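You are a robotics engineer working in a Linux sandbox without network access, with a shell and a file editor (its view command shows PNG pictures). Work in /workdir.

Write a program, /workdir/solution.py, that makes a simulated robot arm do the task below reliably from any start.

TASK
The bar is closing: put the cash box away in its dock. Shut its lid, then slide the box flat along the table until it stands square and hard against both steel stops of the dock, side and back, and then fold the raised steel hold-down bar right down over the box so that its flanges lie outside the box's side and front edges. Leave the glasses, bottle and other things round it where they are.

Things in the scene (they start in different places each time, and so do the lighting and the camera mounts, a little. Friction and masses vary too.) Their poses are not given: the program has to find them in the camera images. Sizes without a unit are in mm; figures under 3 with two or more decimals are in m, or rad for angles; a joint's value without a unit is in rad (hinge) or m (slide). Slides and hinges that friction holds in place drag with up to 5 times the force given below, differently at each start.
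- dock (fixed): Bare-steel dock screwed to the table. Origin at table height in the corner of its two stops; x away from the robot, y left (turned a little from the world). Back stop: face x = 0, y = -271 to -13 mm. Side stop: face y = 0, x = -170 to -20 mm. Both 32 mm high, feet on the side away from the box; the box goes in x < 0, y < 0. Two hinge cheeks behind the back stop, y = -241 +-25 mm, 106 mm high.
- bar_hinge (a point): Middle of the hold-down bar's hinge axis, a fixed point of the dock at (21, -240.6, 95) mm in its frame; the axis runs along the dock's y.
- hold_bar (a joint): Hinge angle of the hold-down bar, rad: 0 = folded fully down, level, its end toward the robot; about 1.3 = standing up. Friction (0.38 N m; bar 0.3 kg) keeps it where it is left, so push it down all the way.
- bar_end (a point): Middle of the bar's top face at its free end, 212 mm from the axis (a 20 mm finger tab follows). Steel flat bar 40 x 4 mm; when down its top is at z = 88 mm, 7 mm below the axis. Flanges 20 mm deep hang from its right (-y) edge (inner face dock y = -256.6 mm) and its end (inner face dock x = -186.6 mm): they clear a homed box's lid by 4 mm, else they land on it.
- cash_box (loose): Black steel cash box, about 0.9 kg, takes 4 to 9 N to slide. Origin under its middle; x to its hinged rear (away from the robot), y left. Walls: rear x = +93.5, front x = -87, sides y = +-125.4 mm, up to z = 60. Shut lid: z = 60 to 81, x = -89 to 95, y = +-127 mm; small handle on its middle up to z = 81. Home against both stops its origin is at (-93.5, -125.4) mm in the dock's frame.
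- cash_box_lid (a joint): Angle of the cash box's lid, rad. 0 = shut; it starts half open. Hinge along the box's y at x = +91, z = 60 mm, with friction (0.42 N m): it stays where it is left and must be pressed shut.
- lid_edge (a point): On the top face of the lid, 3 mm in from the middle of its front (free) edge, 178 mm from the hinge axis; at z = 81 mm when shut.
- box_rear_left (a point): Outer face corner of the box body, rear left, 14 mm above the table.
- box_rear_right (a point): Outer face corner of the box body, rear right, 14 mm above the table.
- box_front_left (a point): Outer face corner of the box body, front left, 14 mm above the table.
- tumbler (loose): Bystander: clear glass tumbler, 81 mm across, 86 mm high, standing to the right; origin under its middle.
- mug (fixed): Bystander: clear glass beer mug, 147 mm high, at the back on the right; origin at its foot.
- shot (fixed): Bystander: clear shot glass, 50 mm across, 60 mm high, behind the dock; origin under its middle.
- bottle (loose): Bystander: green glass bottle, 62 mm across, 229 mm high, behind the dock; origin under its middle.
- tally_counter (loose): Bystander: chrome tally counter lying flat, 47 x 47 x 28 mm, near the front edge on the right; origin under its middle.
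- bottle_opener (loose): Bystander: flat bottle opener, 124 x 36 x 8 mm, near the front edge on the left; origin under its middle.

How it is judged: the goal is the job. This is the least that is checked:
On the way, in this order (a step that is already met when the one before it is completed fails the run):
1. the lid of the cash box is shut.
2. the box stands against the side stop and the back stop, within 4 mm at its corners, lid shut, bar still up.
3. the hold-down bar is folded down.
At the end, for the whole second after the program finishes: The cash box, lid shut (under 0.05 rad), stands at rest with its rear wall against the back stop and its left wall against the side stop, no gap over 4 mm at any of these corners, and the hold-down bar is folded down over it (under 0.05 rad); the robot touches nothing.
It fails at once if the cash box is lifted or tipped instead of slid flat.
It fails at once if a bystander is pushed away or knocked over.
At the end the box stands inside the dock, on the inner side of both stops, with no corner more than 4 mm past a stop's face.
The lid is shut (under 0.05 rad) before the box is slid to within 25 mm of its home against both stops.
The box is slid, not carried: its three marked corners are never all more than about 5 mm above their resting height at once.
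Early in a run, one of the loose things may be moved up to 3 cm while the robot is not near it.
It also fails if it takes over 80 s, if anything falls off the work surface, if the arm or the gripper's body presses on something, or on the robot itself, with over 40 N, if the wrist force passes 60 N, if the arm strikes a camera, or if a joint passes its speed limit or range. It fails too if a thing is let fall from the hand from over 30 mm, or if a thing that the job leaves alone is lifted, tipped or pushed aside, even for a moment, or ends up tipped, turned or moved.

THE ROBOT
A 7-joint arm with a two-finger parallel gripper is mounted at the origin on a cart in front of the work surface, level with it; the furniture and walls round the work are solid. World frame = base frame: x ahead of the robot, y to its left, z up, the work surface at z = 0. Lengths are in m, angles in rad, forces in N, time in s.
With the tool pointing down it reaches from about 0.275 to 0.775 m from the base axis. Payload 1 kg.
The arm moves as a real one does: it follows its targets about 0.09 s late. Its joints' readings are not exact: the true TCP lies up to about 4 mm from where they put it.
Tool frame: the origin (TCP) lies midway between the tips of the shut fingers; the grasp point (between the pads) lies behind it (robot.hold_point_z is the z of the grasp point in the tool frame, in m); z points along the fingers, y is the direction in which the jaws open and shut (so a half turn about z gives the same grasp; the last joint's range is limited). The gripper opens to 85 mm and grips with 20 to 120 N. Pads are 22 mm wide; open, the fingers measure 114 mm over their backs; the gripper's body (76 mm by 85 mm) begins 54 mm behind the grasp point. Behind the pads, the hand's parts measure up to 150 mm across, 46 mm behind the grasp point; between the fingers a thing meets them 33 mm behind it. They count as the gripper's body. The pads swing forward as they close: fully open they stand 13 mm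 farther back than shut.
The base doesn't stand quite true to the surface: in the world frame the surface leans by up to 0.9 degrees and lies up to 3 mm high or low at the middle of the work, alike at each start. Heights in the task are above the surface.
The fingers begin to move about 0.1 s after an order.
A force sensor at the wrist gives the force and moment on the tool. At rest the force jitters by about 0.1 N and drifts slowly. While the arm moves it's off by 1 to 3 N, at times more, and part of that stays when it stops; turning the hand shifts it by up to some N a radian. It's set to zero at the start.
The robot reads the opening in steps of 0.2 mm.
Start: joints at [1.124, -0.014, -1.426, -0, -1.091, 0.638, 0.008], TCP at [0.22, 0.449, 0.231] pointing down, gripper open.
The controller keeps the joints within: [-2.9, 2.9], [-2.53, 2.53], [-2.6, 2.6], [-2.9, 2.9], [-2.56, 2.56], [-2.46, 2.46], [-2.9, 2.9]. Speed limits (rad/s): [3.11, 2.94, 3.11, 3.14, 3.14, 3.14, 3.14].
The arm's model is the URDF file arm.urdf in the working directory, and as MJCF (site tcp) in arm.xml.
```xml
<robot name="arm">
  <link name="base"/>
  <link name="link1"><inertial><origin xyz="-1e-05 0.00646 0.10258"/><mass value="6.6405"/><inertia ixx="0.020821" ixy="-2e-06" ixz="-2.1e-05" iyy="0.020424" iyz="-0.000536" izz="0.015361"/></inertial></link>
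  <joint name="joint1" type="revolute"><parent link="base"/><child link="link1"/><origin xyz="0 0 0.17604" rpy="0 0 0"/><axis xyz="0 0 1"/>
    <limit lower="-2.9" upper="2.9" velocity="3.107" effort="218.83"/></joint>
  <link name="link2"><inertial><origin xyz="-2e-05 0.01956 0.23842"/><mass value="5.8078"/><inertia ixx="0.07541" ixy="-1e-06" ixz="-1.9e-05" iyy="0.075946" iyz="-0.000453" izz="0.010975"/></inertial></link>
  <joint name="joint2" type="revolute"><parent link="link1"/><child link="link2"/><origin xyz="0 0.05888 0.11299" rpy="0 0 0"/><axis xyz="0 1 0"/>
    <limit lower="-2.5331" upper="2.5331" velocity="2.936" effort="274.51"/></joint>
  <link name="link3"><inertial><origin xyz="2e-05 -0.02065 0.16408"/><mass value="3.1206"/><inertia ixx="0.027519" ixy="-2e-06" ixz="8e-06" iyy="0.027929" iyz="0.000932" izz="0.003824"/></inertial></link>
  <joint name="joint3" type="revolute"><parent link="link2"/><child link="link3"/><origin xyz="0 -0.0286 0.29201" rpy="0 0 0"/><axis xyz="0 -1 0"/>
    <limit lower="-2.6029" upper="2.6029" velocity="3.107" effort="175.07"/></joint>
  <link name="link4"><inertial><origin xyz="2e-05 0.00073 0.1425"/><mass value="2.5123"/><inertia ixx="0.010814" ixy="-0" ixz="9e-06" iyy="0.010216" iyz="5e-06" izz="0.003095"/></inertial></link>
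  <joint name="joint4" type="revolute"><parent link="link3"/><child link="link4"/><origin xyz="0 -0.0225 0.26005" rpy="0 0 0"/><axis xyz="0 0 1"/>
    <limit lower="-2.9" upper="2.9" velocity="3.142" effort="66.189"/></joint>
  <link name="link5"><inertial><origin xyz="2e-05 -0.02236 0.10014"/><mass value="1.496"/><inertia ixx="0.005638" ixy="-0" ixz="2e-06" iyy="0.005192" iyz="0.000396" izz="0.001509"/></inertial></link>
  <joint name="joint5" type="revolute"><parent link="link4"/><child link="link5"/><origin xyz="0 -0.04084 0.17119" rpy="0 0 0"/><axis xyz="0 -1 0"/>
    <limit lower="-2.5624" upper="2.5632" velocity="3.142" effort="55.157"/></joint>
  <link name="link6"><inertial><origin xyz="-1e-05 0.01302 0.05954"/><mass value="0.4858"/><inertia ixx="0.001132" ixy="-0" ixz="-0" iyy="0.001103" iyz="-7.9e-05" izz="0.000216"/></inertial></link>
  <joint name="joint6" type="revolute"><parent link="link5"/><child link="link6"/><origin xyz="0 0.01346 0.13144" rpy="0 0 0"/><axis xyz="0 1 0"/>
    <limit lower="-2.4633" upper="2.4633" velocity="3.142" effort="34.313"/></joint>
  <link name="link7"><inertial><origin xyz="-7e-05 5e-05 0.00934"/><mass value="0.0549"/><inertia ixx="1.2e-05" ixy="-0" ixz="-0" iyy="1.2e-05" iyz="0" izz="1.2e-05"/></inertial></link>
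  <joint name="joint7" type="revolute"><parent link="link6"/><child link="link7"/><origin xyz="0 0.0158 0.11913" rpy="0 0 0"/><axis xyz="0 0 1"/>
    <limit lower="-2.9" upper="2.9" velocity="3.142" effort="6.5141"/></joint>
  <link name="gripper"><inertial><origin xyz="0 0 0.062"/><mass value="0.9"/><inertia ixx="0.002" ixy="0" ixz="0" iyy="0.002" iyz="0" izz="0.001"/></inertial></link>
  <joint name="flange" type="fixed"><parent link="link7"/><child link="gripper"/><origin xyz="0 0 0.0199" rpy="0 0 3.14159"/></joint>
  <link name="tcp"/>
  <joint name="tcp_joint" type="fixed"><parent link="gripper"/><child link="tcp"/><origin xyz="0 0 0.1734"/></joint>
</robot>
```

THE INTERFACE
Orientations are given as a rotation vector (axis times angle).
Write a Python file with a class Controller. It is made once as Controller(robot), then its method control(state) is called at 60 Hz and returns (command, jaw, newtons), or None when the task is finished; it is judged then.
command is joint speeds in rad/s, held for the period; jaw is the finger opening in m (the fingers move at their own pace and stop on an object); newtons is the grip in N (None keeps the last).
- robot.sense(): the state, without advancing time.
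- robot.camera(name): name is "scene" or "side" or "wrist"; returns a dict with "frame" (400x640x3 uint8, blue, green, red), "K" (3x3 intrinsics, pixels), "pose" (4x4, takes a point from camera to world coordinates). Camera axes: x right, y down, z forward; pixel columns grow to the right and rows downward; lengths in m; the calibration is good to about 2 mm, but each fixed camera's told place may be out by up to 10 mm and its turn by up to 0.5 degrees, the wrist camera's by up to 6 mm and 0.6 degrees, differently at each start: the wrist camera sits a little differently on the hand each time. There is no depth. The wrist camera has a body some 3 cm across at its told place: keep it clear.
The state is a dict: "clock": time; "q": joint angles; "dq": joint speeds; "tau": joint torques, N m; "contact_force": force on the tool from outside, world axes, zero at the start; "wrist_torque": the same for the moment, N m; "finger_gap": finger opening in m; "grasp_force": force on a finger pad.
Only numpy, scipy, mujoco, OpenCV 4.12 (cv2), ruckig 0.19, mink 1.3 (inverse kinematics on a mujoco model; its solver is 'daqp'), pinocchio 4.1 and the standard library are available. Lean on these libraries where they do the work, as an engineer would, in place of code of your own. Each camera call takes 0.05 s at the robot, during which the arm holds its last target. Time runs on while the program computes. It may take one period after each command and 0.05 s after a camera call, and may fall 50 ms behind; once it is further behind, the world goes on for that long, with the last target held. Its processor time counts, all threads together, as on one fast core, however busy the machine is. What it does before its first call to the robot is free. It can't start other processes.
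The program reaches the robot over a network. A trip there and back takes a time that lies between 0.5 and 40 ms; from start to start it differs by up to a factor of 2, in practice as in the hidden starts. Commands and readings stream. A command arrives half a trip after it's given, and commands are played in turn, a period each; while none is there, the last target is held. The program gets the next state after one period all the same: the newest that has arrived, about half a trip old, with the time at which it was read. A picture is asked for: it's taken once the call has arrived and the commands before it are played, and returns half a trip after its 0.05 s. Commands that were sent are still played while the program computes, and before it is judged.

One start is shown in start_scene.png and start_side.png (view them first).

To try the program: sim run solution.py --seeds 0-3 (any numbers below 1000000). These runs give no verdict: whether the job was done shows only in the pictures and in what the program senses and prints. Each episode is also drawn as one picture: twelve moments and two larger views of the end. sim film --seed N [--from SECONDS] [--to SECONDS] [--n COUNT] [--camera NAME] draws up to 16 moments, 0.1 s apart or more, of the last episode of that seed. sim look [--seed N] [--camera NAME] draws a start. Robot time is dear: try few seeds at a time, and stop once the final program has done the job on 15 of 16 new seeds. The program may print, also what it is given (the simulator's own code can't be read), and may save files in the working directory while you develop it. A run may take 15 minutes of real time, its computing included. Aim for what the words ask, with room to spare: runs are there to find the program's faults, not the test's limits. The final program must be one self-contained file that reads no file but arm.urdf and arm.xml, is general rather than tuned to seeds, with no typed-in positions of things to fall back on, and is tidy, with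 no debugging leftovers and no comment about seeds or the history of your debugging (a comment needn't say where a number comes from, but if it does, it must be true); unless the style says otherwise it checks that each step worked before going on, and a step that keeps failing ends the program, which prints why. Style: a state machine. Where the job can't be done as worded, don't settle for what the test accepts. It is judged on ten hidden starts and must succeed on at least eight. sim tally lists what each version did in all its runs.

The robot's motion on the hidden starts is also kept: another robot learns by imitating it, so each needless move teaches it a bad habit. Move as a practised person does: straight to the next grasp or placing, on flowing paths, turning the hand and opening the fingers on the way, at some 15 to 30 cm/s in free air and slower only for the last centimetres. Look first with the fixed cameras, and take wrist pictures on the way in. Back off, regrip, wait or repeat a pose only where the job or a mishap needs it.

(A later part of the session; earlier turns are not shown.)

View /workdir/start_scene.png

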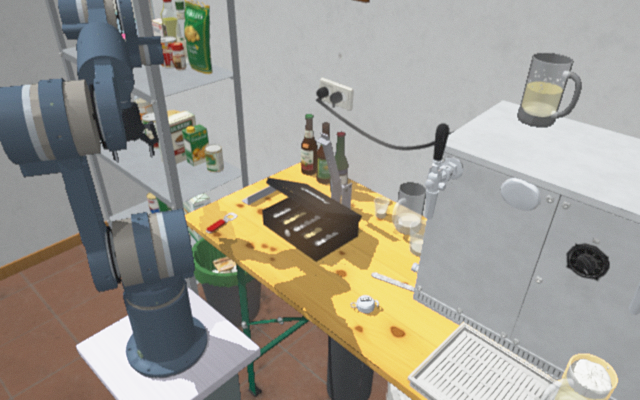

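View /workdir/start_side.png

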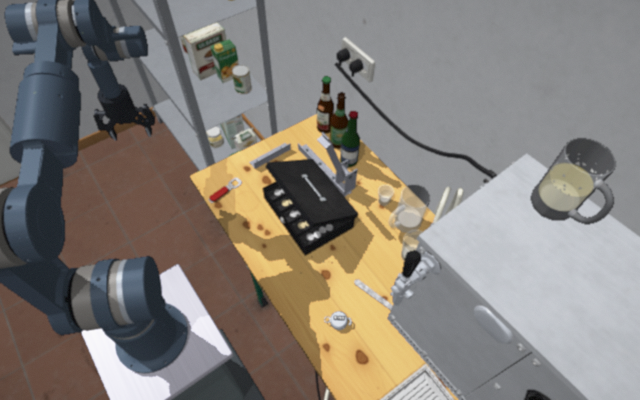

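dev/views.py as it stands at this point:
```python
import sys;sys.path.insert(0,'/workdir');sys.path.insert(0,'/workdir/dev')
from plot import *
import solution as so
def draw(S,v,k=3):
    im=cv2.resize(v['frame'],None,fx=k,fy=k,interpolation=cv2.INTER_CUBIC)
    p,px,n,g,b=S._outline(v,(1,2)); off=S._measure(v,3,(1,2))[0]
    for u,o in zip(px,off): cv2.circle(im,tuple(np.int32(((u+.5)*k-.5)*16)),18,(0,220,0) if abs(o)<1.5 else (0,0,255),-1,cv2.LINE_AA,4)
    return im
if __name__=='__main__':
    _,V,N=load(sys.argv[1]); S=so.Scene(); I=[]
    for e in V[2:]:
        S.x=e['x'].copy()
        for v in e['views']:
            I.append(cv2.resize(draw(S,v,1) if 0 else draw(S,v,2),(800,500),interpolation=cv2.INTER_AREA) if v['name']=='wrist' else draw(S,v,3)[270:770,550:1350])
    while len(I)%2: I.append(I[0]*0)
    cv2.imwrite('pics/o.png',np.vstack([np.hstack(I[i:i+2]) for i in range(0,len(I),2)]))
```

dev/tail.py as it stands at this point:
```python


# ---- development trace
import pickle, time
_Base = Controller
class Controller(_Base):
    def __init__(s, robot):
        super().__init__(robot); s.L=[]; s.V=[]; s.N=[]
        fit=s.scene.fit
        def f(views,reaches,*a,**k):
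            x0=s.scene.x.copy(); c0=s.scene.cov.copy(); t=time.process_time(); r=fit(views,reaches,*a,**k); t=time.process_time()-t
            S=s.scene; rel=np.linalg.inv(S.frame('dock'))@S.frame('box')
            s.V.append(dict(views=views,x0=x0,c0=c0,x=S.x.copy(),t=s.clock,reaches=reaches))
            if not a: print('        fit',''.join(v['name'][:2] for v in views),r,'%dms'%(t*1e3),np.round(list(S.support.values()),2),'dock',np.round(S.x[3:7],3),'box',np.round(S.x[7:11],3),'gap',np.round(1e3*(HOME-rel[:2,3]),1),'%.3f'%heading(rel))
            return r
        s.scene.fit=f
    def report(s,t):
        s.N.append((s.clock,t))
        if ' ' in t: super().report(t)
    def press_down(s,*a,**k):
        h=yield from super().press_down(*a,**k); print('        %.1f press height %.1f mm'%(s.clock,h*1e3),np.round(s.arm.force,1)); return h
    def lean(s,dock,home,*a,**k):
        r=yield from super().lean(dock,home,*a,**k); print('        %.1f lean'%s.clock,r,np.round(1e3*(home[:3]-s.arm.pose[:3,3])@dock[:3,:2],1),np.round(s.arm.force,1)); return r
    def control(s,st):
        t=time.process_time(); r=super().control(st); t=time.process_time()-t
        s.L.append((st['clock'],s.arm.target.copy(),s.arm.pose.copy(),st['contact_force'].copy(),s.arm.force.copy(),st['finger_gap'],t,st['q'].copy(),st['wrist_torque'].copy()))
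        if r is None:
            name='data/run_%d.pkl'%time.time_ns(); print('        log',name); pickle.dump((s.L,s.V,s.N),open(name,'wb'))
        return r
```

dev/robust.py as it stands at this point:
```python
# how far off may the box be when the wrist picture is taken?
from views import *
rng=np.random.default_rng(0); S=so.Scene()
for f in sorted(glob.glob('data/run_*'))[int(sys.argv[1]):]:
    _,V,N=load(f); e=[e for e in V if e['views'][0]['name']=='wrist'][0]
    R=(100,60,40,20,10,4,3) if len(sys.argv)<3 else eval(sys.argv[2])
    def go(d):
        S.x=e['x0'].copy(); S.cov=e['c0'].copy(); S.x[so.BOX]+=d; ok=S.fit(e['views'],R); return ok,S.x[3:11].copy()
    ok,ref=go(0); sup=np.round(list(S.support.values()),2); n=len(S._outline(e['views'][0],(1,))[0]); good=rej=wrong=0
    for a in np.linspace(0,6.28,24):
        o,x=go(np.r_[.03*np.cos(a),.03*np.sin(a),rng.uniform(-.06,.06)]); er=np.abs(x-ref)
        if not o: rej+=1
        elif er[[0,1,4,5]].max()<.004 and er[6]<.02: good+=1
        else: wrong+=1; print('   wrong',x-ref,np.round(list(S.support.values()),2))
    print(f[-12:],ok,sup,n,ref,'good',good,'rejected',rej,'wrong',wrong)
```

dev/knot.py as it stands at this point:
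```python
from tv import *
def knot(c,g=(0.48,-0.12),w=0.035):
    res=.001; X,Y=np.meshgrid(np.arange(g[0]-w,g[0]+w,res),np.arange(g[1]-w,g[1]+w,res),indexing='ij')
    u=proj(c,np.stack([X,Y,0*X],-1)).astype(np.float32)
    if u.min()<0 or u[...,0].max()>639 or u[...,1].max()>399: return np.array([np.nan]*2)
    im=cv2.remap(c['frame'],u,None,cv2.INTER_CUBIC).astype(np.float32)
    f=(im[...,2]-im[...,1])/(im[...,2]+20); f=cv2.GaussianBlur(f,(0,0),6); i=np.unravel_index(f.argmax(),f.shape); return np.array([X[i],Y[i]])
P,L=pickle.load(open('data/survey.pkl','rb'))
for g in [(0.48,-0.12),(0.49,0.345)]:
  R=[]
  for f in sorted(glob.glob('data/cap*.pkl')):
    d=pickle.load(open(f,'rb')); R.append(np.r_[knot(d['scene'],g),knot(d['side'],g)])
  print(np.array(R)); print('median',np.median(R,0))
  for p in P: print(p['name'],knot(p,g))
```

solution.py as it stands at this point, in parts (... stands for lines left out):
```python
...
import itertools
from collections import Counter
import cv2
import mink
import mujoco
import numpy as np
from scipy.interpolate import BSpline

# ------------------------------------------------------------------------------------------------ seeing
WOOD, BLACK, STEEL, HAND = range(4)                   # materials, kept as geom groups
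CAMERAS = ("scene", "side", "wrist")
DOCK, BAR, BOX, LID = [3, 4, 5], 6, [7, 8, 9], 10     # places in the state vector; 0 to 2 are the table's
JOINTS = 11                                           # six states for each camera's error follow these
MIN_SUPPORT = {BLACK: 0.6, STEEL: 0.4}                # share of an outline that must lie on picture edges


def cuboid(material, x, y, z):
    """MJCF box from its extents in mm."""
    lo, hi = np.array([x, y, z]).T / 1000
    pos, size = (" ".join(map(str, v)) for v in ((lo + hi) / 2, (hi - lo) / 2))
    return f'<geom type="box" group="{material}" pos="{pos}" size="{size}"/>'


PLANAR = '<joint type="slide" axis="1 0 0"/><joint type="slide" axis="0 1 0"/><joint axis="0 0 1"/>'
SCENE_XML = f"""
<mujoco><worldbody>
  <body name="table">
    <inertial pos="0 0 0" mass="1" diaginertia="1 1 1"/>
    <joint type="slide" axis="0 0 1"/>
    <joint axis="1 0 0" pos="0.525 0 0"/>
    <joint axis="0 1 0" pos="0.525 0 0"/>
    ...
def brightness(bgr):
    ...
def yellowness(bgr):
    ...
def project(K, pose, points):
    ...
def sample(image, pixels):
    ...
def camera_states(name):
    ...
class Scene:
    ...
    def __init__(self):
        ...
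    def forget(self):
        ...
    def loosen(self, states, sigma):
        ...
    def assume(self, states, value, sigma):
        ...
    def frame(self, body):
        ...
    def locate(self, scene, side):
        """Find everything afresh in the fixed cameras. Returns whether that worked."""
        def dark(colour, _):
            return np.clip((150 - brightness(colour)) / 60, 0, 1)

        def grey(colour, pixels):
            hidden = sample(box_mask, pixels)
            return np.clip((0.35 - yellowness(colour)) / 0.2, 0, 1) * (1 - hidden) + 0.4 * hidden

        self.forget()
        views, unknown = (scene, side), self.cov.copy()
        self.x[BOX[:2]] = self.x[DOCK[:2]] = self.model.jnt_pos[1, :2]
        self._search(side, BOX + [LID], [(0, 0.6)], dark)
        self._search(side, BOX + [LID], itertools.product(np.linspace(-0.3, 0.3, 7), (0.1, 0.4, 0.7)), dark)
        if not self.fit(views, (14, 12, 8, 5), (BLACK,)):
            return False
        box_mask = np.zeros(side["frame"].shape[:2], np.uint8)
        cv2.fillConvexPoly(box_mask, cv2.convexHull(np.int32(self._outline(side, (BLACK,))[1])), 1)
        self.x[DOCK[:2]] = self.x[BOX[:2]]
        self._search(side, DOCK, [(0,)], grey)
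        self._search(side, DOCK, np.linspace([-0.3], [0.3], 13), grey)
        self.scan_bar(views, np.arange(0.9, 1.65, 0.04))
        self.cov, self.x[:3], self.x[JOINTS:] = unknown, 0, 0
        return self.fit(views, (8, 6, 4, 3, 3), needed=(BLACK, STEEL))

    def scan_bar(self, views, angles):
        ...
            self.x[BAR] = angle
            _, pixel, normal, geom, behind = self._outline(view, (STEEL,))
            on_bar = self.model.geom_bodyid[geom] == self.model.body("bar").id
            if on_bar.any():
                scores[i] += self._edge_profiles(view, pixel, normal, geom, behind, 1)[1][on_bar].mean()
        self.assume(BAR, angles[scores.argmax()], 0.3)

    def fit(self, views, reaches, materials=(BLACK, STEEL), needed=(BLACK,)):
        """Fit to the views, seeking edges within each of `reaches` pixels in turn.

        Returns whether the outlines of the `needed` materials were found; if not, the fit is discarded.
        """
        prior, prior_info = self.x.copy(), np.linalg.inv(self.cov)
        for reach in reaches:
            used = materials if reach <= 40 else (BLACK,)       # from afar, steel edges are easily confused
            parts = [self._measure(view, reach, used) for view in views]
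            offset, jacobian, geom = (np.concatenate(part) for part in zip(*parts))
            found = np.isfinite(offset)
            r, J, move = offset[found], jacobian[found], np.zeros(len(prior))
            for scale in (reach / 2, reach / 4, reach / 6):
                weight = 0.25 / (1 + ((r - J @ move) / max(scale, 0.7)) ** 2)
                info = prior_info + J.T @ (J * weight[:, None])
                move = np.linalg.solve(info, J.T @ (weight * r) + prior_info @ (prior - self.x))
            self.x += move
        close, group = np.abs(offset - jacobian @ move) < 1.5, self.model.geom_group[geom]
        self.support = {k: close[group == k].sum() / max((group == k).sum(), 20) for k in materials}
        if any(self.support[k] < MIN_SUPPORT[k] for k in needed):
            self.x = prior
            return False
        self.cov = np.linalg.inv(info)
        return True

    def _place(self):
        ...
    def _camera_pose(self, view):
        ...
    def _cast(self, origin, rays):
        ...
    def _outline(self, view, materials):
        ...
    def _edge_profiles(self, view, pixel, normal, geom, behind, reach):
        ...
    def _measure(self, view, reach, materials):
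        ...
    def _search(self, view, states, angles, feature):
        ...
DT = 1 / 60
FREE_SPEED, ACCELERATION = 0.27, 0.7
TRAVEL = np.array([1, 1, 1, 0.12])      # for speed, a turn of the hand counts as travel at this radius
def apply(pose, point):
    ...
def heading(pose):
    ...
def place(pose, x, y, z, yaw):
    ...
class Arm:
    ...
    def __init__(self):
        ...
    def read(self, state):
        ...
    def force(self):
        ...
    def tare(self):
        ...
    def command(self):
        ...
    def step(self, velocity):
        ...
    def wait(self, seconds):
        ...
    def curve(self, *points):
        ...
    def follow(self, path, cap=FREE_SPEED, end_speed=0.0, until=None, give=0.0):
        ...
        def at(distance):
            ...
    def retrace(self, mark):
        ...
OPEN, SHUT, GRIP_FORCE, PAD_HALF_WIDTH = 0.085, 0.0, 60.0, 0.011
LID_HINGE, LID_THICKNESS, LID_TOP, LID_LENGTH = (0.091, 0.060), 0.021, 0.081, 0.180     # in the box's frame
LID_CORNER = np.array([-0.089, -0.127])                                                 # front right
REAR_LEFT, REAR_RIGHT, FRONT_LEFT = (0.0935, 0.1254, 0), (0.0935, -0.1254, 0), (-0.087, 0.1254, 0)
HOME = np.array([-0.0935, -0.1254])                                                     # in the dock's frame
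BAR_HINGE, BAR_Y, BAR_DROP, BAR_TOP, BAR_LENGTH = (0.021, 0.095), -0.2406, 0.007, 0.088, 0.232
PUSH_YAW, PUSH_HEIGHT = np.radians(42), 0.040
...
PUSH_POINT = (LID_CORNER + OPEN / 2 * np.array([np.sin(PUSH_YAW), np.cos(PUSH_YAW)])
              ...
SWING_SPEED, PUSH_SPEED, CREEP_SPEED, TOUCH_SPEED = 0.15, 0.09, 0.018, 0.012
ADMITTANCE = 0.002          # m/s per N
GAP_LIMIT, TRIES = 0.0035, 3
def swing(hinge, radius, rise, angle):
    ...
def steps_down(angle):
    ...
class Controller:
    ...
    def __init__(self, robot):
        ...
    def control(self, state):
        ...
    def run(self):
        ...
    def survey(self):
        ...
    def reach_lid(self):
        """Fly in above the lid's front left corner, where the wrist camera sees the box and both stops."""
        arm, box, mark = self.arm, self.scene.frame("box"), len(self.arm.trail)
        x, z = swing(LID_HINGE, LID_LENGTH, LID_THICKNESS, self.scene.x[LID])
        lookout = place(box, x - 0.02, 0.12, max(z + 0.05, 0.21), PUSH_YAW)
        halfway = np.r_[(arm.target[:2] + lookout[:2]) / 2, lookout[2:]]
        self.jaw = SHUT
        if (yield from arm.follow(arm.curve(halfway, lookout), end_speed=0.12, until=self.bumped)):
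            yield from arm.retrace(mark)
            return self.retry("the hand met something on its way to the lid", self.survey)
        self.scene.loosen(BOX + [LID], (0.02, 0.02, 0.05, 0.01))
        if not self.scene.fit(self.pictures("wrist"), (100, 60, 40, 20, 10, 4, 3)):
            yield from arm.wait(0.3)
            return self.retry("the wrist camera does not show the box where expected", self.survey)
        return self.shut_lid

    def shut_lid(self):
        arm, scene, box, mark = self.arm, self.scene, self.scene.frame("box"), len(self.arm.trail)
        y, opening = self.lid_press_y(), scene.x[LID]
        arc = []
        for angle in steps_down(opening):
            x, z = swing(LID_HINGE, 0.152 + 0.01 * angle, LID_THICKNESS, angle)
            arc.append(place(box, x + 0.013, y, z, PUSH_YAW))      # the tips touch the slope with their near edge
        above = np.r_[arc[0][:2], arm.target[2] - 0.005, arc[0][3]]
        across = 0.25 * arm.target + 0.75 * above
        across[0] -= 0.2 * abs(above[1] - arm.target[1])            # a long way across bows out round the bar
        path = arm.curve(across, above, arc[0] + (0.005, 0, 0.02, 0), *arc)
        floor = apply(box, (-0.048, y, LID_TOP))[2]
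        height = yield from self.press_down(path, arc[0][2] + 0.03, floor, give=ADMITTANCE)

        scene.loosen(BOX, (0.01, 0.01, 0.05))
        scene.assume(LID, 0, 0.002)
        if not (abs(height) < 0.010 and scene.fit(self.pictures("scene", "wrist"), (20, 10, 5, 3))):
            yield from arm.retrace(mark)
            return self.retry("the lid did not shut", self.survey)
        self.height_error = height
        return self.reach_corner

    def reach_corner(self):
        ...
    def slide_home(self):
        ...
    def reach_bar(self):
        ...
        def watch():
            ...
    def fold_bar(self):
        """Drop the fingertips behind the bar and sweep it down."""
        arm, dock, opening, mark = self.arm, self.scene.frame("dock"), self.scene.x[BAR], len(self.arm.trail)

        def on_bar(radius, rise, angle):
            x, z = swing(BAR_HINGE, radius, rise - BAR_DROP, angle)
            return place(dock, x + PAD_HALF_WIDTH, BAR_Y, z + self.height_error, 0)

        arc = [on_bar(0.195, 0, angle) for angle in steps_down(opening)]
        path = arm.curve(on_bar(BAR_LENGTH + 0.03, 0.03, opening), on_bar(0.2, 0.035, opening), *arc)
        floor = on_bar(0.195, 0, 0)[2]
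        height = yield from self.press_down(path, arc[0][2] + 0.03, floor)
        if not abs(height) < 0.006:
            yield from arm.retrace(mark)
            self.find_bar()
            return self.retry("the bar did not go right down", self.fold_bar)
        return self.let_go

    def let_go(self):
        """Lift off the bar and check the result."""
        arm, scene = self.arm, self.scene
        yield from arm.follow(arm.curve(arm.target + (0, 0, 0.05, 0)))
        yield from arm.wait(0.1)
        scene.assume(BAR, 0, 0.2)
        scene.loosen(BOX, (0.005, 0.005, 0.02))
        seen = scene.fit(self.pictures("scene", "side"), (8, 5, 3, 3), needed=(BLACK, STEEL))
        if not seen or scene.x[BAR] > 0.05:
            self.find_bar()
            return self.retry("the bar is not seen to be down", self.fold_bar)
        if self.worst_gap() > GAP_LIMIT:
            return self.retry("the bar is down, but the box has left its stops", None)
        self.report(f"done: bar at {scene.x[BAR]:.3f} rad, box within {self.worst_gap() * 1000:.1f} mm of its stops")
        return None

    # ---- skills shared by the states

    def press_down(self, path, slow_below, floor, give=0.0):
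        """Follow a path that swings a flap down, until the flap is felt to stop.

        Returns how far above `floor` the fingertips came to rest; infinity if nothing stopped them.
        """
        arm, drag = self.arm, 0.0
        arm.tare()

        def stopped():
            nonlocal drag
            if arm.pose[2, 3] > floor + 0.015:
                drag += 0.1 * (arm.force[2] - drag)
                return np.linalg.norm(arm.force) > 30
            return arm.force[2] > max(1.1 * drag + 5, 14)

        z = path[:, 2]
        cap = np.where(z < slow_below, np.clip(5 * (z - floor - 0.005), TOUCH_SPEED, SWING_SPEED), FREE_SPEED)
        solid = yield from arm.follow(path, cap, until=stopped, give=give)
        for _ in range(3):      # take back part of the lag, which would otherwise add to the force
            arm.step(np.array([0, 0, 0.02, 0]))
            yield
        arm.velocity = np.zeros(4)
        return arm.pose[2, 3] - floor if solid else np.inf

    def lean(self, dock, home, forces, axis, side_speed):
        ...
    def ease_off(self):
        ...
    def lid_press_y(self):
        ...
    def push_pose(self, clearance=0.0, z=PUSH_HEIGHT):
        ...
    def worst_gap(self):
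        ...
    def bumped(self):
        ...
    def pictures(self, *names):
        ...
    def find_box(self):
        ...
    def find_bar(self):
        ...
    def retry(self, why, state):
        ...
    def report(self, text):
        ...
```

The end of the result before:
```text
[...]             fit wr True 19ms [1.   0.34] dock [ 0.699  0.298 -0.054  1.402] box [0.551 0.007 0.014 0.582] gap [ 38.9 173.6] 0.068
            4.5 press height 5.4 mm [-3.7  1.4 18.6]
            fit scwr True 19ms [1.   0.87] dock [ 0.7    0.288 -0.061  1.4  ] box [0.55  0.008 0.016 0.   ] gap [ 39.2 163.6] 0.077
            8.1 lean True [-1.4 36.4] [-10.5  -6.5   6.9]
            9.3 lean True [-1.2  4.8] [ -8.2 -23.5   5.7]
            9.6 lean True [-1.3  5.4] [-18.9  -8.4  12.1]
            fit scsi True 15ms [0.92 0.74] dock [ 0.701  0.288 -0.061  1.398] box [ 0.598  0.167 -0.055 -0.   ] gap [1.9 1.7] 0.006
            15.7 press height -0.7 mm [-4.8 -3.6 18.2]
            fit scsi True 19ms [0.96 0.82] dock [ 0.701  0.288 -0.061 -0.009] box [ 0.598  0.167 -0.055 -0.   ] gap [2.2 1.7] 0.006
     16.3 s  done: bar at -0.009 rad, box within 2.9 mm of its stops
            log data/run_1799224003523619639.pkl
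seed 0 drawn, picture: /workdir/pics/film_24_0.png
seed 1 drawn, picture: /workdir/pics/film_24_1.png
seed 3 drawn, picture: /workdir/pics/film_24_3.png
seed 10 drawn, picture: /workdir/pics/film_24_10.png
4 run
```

```bash
cd /workdir; python dev/views.py data/run_1799224003523619639.pkl; python dev/plot.py data/run_1799224003523619639.pkl; python dev/robust.py 5
```

View /workdir/pics/o.png

View /workdir/pics/plot.png

```text
08432345.pkl True [1.   0.94] 62 [0.6912 0.3425 0.0722 1.2424 0.5749 0.0786 0.0582 0.6144] good 24 rejected 0 wrong 0
   wrong [-0.0001 -0.0114 -0.0012 -0.0013  0.0003  0.002  -0.0001 -0.0012] [1.   0.89]
   wrong [-0.0002 -0.0114 -0.0012 -0.0015  0.0002  0.0021 -0.0007 -0.001 ] [1.   0.89]
   wrong [-0.0001 -0.0114 -0.001  -0.0016  0.0004  0.002   0.0005 -0.0017] [1.   0.89]
   wrong [ 0.0004 -0.0115 -0.0028 -0.0008  0.0004  0.0019  0.0006 -0.0017] [1.   0.83]
   wrong [ 0.0004 -0.0115 -0.0028 -0.0008  0.0003  0.002  -0.0001 -0.0014] [1.   0.83]
   wrong [ 0.0004 -0.0116 -0.0029 -0.0007  0.0003  0.002  -0.0003 -0.0014] [1.   0.83]
   wrong [ 0.0004 -0.0116 -0.0031 -0.0005  0.0003  0.002  -0.0003 -0.0015] [1.   0.83]
   wrong [ 0.0004 -0.0116 -0.0033 -0.0002  0.0002  0.002  -0.001  -0.0012] [1.   0.83]
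   wrong [ 0.0003 -0.0116 -0.0035  0.0001  0.0001  0.0021 -0.0015 -0.0009] [1.   0.83]
   wrong [ 0.0014  0.0128 -0.0013  0.0001 -0.0001 -0.0022  0.0005 -0.0007] [1.   0.33]
   wrong [ 0.0014  0.0128 -0.0013  0.0003 -0.0001 -0.0022  0.0001 -0.0004] [1.   0.33]
   wrong [ 0.0013  0.0129 -0.0014  0.0005 -0.0002 -0.0022 -0.0002 -0.0001] [1.   0.33]
   wrong [ 0.0014  0.013  -0.0016  0.0009 -0.0002 -0.0022  0.0002 -0.0002] [1.   0.33]
   wrong [ 0.0015  0.0129 -0.0021  0.0012 -0.     -0.0023  0.0012 -0.0006] [1.   0.33]
   wrong [ 0.0014  0.013  -0.0019  0.0013 -0.     -0.0023  0.0014 -0.0005] [1.   0.33]
   wrong [ 0.0013  0.013  -0.0015  0.001  -0.0002 -0.0023  0.0003  0.0002] [1.   0.33]
   wrong [ 0.0013  0.0131 -0.0014  0.0009 -0.0001 -0.0023  0.0009 -0.    ] [1.   0.35]
   wrong [ 0.0012  0.0131 -0.0011  0.0007 -0.0001 -0.0023  0.0005  0.0003] [1.   0.33]
   wrong [ 0.0012  0.0131 -0.0009  0.0005 -0.     -0.0023  0.0011  0.    ] [1.   0.35]
   wrong [ 0.001   0.0132 -0.0003 -0.     -0.0001 -0.0023  0.0006  0.0003] [1.   0.35]
   wrong [-0.0002 -0.0113 -0.0017 -0.0004  0.0002  0.002  -0.0004 -0.0008] [1.   0.89]
   wrong [-0.0001 -0.0113 -0.0015 -0.0007  0.0003  0.0019  0.0005 -0.0014] [1.   0.89]
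   wrong [-0.0002 -0.0114 -0.0014 -0.001   0.0002  0.002  -0.0009 -0.0007] [1.   0.89]
   wrong [-0.0002 -0.0114 -0.0011 -0.0013  0.0003  0.002  -0.0001 -0.0012] [1.   0.89]
23619639.pkl True [1.   0.34] 57 [ 0.6989  0.2983 -0.0538  1.4016  0.5506  0.0068  0.0144  0.5815] good 0 rejected 0 wrong 24
35968490.pkl True [1.   0.95] 59 [ 0.694   0.288  -0.0782  1.4092  0.5517  0.0975 -0.0295  0.6168] good 24 rejected 0 wrong 0
00223674.pkl True [1.   0.86] 61 [ 0.6876  0.2876  0.0064  1.2592  0.551   0.0325 -0.0544  0.6726] good 24 rejected 0 wrong 0
```

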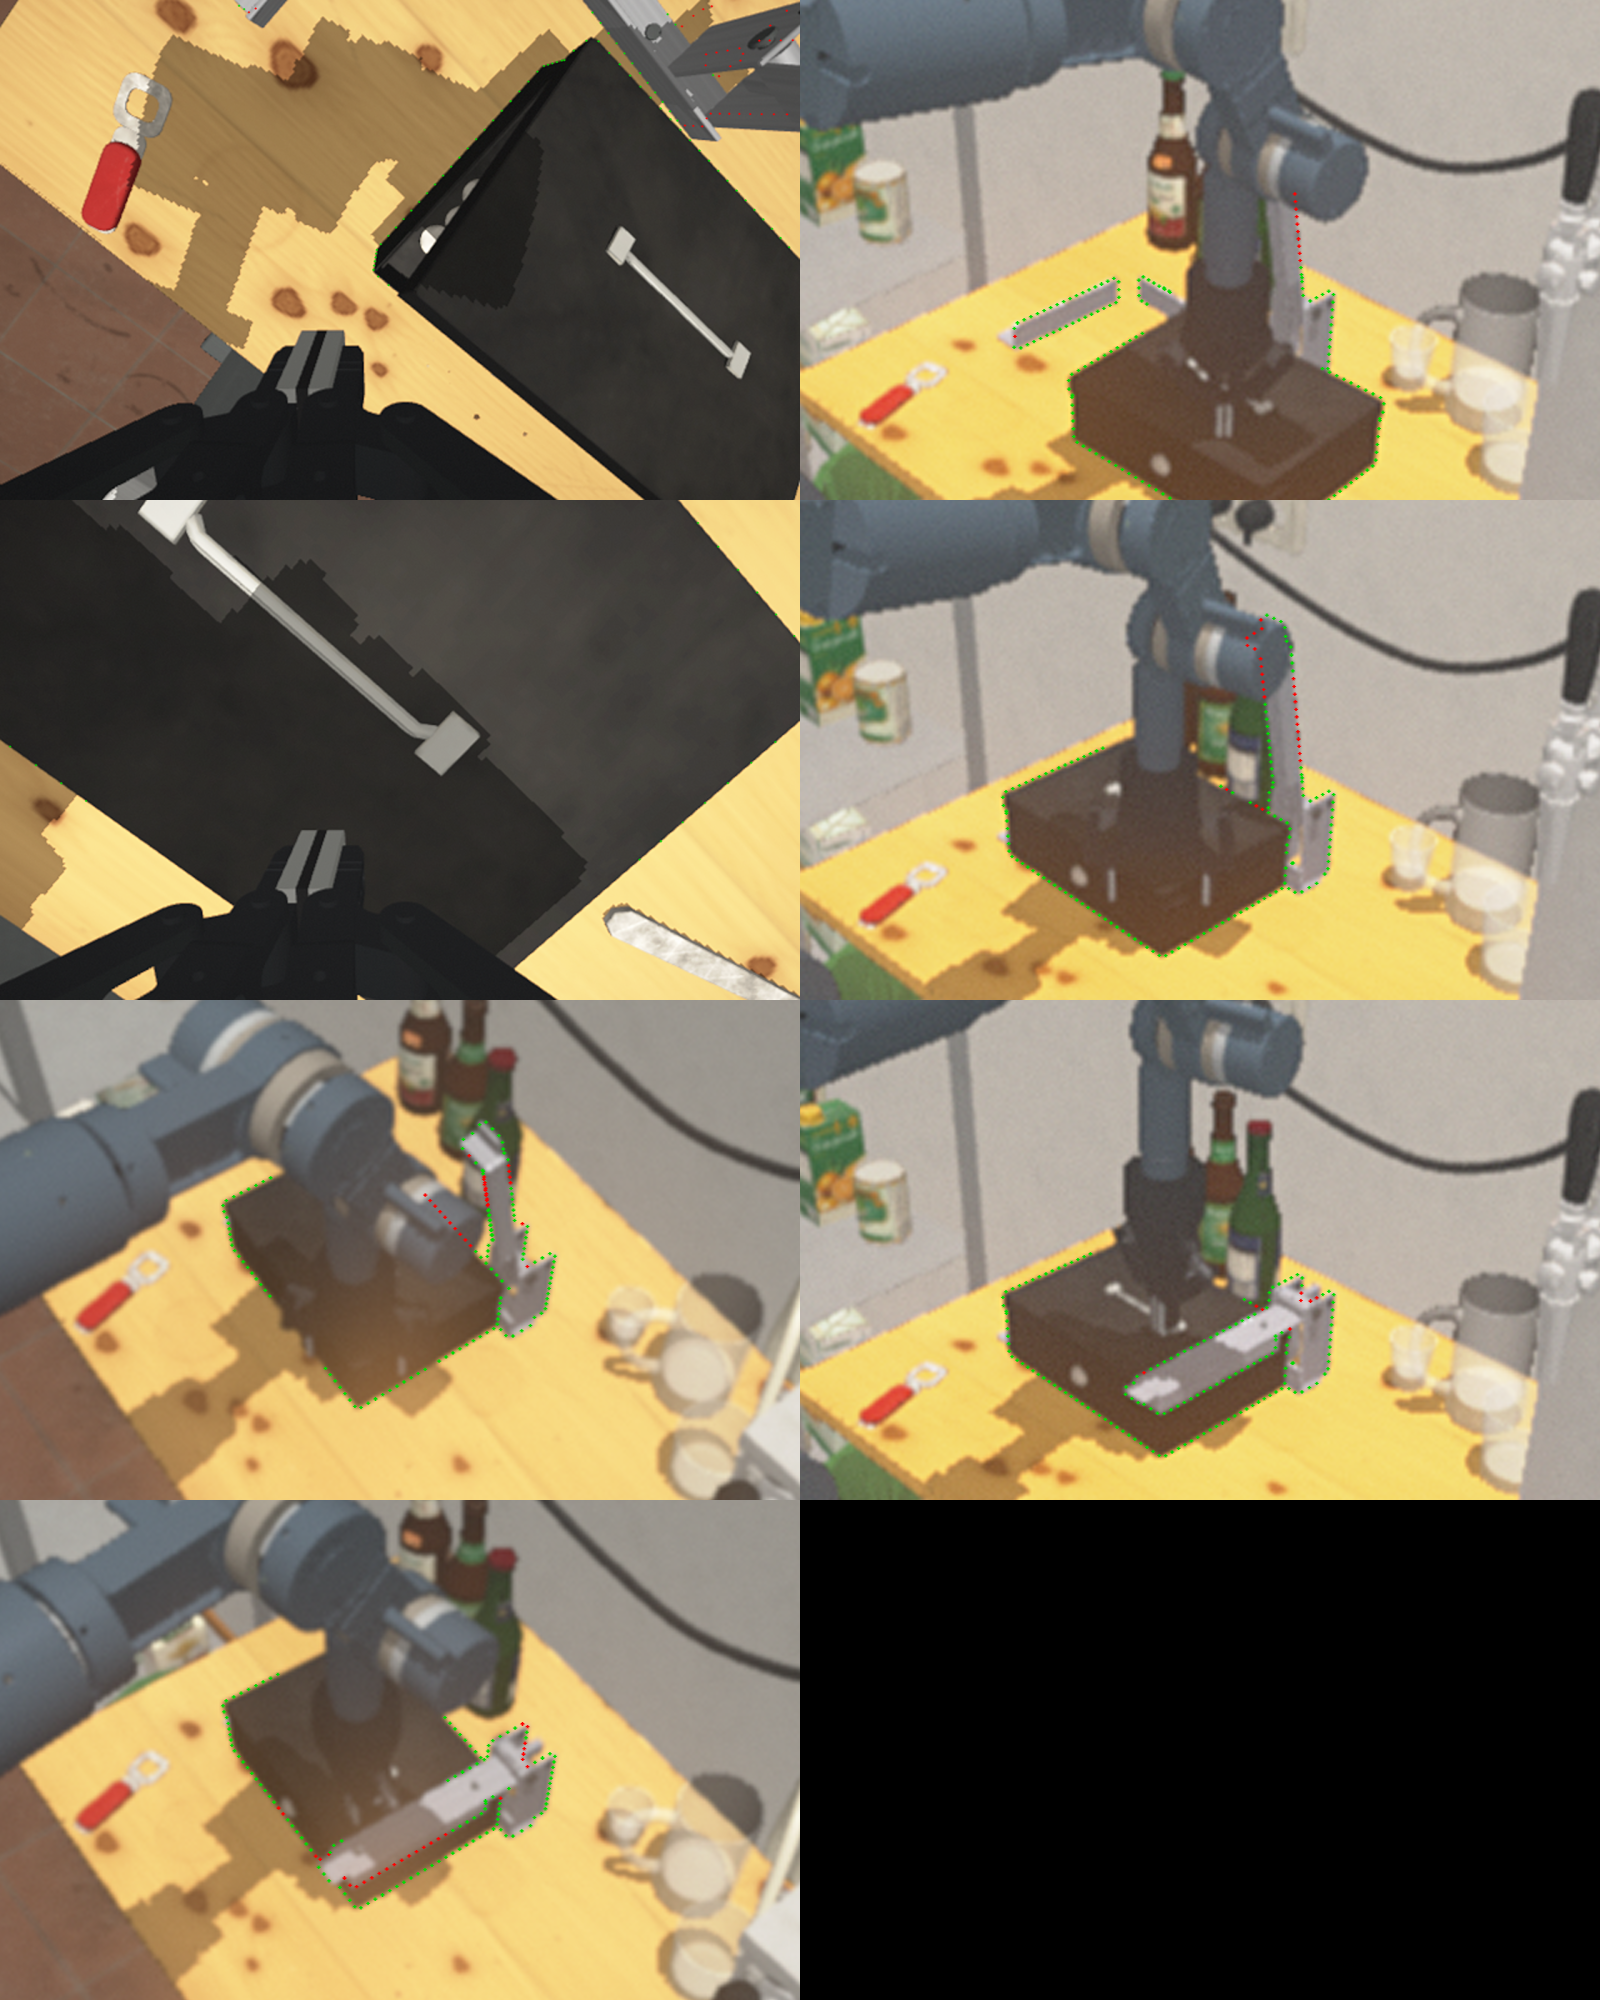

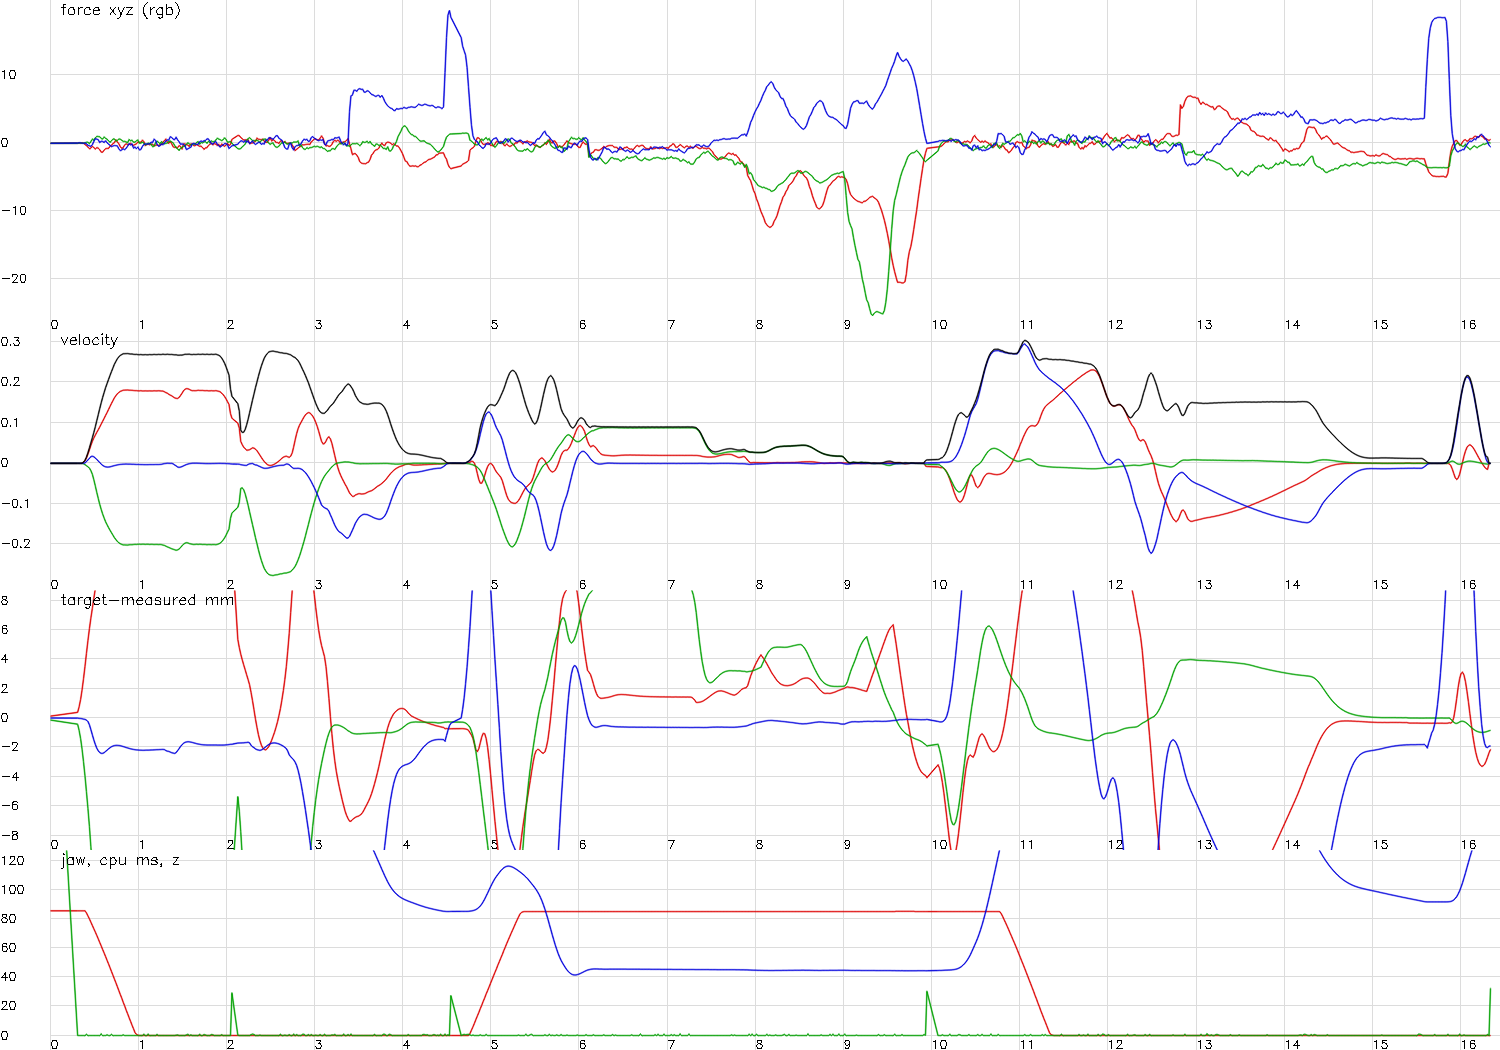

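```bash
cd /workdir; export OMP_NUM_THREADS=1 OPENBLAS_NUM_THREADS=1
python - <<'E'
s=open('solution.py').read()
def rep(a,b,n=1):
    global s
    assert s.count(a)==n,(a,s.count(a)); s=s.replace(a,b)
rep('''MIN_SUPPORT = {BLACK: 0.6, STEEL: 0.4}                # share of an outline that must lie on picture edges
''','''MID_REACH = 0.525
''')
rep('pos="0.525 0 0"','pos="{MID_REACH} 0 0"',2)
rep("= self.model.jnt_pos[1, :2]","= MID_REACH, 0")
rep("(8, 6, 4, 3, 3), needed=(BLACK, STEEL))","(8, 6, 4, 3, 3), steel=0.5)")
rep("(8, 5, 3, 3), needed=(BLACK, STEEL))","(8, 5, 3, 3), steel=0.5)")
rep('''    def fit(self, views, reaches, materials=(BLACK, STEEL), needed=(BLACK,)):
        """Fit to the views, seeking edges within each of `reaches` pixels in turn.

        Returns whether the outlines of the `needed` materials were found; if not, the fit is discarded.
        """
        prior, prior_info = self.x.copy(), np.linalg.inv(self.cov)
''','''    def refine(self, views):
        """Correct the fixed cameras' estimate from close up. The box may have been moved since."""
        far, near = (100, 60, 40, 30), (20, 10, 4, 3)
        x, cov = self.x.copy(), self.cov
        self.fit(views, far + near[:3], (BLACK,))
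        unmoved, self.x, self.cov = self.x, x, cov      # box and dock shifted as one: all put down to camera error
        self.loosen(BOX + [LID], (0.02, 0.02, 0.05, 0.01))
        return (self.fit(views, near, steel=0.7, start=unmoved) or self.fit(views, far + near, steel=0.7)
                or self.fit(views, far + near, (BLACK,)))

    def fit(self, views, reaches, materials=(BLACK, STEEL), steel=0.0, start=None):
        """Fit to the views, seeking edges within each of `reaches` pixels in turn.

        The fit is kept, and True returned, if most of the box's outline and the share `steel` of the dock's
        lie on edges in the pictures.
        """
        prior, prior_info = self.x, np.linalg.inv(self.cov)
        self.x = np.copy(prior if start is None else start)
''')
rep('''        self.support = {k: close[group == k].sum() / max((group == k).sum(), 20) for k in materials}
        if any(self.support[k] < MIN_SUPPORT[k] for k in needed):
''','''        self.support = {k: close[group == k].sum() / max((group == k).sum(), 20) for k in (BLACK, STEEL)}
        if self.support[BLACK] < 0.65 or self.support[STEEL] < steel:
''')
rep('''        self.scene.loosen(BOX + [LID], (0.02, 0.02, 0.05, 0.01))
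        if not self.scene.fit(self.pictures("wrist"), (100, 60, 40, 20, 10, 4, 3)):
''','''        if not self.scene.refine(self.pictures("wrist")):
''')
rep("floor, give=ADMITTANCE)","floor, doubt=0.005, give=ADMITTANCE)")
rep("arc[0][2] + 0.03, floor)\n        if not abs(height) < 0.006:","arc[0][2] + 0.03, floor, doubt=0.001)\n        if not abs(height) < 0.0045:")
rep("def press_down(self, path, slow_below, floor, give=0.0):","def press_down(self, path, slow_below, floor, doubt, give=0.0):")
rep("5 * (z - floor - 0.005)","6 * (z - floor - doubt)")
rep('''        Returns how far above `floor` the fingertips came to rest; infinity if nothing stopped them.
''','''        That is expected at the height `floor`, or up to `doubt` higher. Returns how far above `floor` the
        fingertips came to rest; infinity if nothing stopped them.
''')
rep('''"the bar is not seen to be down", self.fold_bar)''','''"the bar is not seen to be down", self.reach_bar if scene.x[BAR] > 0.9 else self.fold_bar)''')
open('solution.py','w').write(s)
t=open('dev/tail.py').read()
t=t.replace("        s.scene.fit=f\n","""        s.scene.fit=f; ref=s.scene.refine
        def g(views):
            s.V.append(dict(views=views,x0=s.scene.x.copy(),c0=s.scene.cov.copy(),x=s.scene.x.copy(),t=s.clock,reaches=None)); return ref(views)
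        s.scene.refine=g
""")
open('dev/tail.py','w').write(t)
r=open('dev/robust.py').read()
r=r.replace("S.x[so.BOX]+=d; ok=S.fit(e['views'],R)","S.cov[so.BOX+[10],so.BOX+[10]]-=np.square((0.02, 0.02, 0.05, 0.01))*(e['reaches'] is not None); S.x[so.BOX]+=d; ok=S.refine(e['views'])")
open('dev/robust.py','w').write(r)
E
python dev/robust.py 1
cat > dev/light.py <<'E'
from views import *
import time
S=so.Scene(); rng=np.random.default_rng(0)
for i,f in enumerate(sorted(glob.glob('data/cap*.pkl'))):
    d=pickle.load(open(f,'rb')); out=[]
    for k,(g,h,tint) in enumerate([(1,0,(1,1,1)),(.6,0,(1,1,1)),(1.2,0,(1,1,1)),(.8,45,(1,1,1)),(1,0,(1.25,1,.9)),(1,0,(.8,1,1.1))]):
        v=[dict(d[n],name=n,hand=fk(d['state']['q']),frame=np.uint8(np.clip(d[n]['frame']*np.array(tint)*g+h+rng.normal(0,2,(400,640,3)),0,255))) for n in('scene','side')]
        ok=S.locate(*v)
        if k==0: ref=S.x[3:11].copy()
        out.append('%s %4.1f %.2f'%('ok' if ok else 'NO',1e3*np.abs(S.x[3:11]-ref)[[0,1,4,5]].max(),S.support[2]))
    print(i,' | '.join(out))
E
python dev/light.py
```

```text
39374439.pkl True [0.98 0.98] 59 [ 0.6948  0.2876 -0.0772  1.4056  0.5524  0.097  -0.0297  0.6142] good 24 rejected 0 wrong 0
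37679409.pkl True [1.   0.87] 63 [ 0.6869  0.2882  0.0103  1.2554  0.5512  0.0323 -0.0552  0.6722] good 24 rejected 0 wrong 0
33017421.pkl True [1.   0.88] 67 [0.6909 0.3425 0.0746 1.241  0.575  0.078  0.0574 0.6156] good 24 rejected 0 wrong 0
53431785.pkl True [1.   0.94] 54 [ 0.6993  0.2865 -0.0582  1.4029  0.5509  0.0078  0.0138  0.5787] good 24 rejected 0 wrong 0
08432345.pkl True [1.   0.94] 62 [0.6912 0.3425 0.0722 1.2424 0.5749 0.0786 0.0582 0.6144] good 24 rejected 0 wrong 0
   wrong [ 0.0139  0.0117 -0.0019 -0.0029 -0.0024 -0.0022  0.0005  0.001 ] [1. 0.]
   wrong [ 0.0146  0.0124 -0.0022 -0.0028 -0.0024 -0.0024  0.0011  0.0007] [1. 0.]
   wrong [ 0.0143  0.0158 -0.0015 -0.0026 -0.0024 -0.003   0.0014  0.0009] [1. 0.]
   wrong [ 0.0133  0.017  -0.0008 -0.0026 -0.0024 -0.0031  0.0009  0.0013] [1. 0.]
   wrong [ 0.0125  0.0178 -0.0007 -0.0023 -0.0022 -0.0033  0.0013  0.0013] [1. 0.]
   wrong [ 0.0117  0.0181 -0.001  -0.0018 -0.0019 -0.0034  0.0023  0.0009] [1. 0.]
   wrong [ 0.0103  0.0186 -0.0005 -0.0017 -0.0017 -0.0035  0.002   0.0012] [1. 0.]
   wrong [ 0.0094  0.0184 -0.0008 -0.0012 -0.0014 -0.0035  0.0028  0.0008] [1. 0.]
23619639.pkl True [1.   0.89] 55 [ 0.6988  0.2868 -0.0555  1.4011  0.5507  0.0088  0.0138  0.5804] good 16 rejected 0 wrong 8
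35968490.pkl True [1.   0.98] 59 [ 0.694   0.288  -0.0782  1.4092  0.5517  0.0975 -0.0295  0.6168] good 24 rejected 0 wrong 0
00223674.pkl True [1.   0.86] 61 [ 0.6876  0.2876  0.0064  1.2591  0.551   0.0325 -0.0544  0.6726] good 24 rejected 0 wrong 0
0 ok  0.0 0.78 | ok  0.4 0.77 | ok  1.1 0.77 | ok  0.4 0.75 | ok  0.4 0.81 | ok  1.2 0.68
1 ok  0.0 0.82 | ok  0.2 0.80 | ok  2.2 0.79 | ok  0.4 0.80 | ok  0.2 0.84 | ok  1.3 0.71
2 ok  0.0 0.76 | ok  0.4 0.75 | ok  2.1 0.73 | ok  0.8 0.78 | ok  0.3 0.80 | ok  1.5 0.70
3 ok  0.0 0.85 | ok  0.5 0.85 | ok  2.7 0.86 | ok  0.2 0.83 | ok  1.7 0.90 | ok  1.2 0.80
4 ok  0.0 0.78 | ok  0.6 0.80 | ok  3.2 0.78 | ok  0.4 0.77 | ok  0.8 0.86 | ok  1.3 0.76
5 ok  0.0 0.85 | ok  0.1 0.86 | ok  2.4 0.85 | ok  0.2 0.85 | ok  0.2 0.90 | ok  1.0 0.76
6 ok  0.0 0.85 | ok  0.7 0.82 | ok  2.6 0.84 | ok  0.5 0.84 | ok  0.8 0.87 | ok  1.0 0.79
7 ok  0.0 0.73 | ok  0.3 0.74 | ok  2.4 0.71 | ok  0.9 0.69 | ok  0.5 0.78 | NO 349.4 0.17
8 ok  0.0 0.74 | ok  0.6 0.73 | ok  1.7 0.72 | ok  0.5 0.71 | ok  0.3 0.77 | ok  1.6 0.57
9 ok  0.0 0.83 | ok  0.4 0.83 | ok  2.8 0.82 | ok  0.6 0.81 | ok  0.4 0.86 | NO 436.0 0.17
10 ok  0.0 0.82 | ok  0.5 0.82 | ok  1.9 0.81 | ok  0.6 0.81 | ok  0.4 0.84 | NO  3.8 0.36
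11 ok  0.0 0.86 | NO 319.9 0.00 | ok  1.1 0.85 | ok  0.2 0.83 | ok  0.7 0.88 | ok  0.9 0.60
12 ok  0.0 0.85 | ok  0.3 0.85 | ok  3.7 0.85 | ok  0.4 0.81 | ok  0.3 0.88 | ok  1.8 0.53
13 ok  0.0 0.82 | ok  0.3 0.81 | ok  2.2 0.82 | ok  0.4 0.82 | ok  0.7 0.84 | ok  1.3 0.74
```

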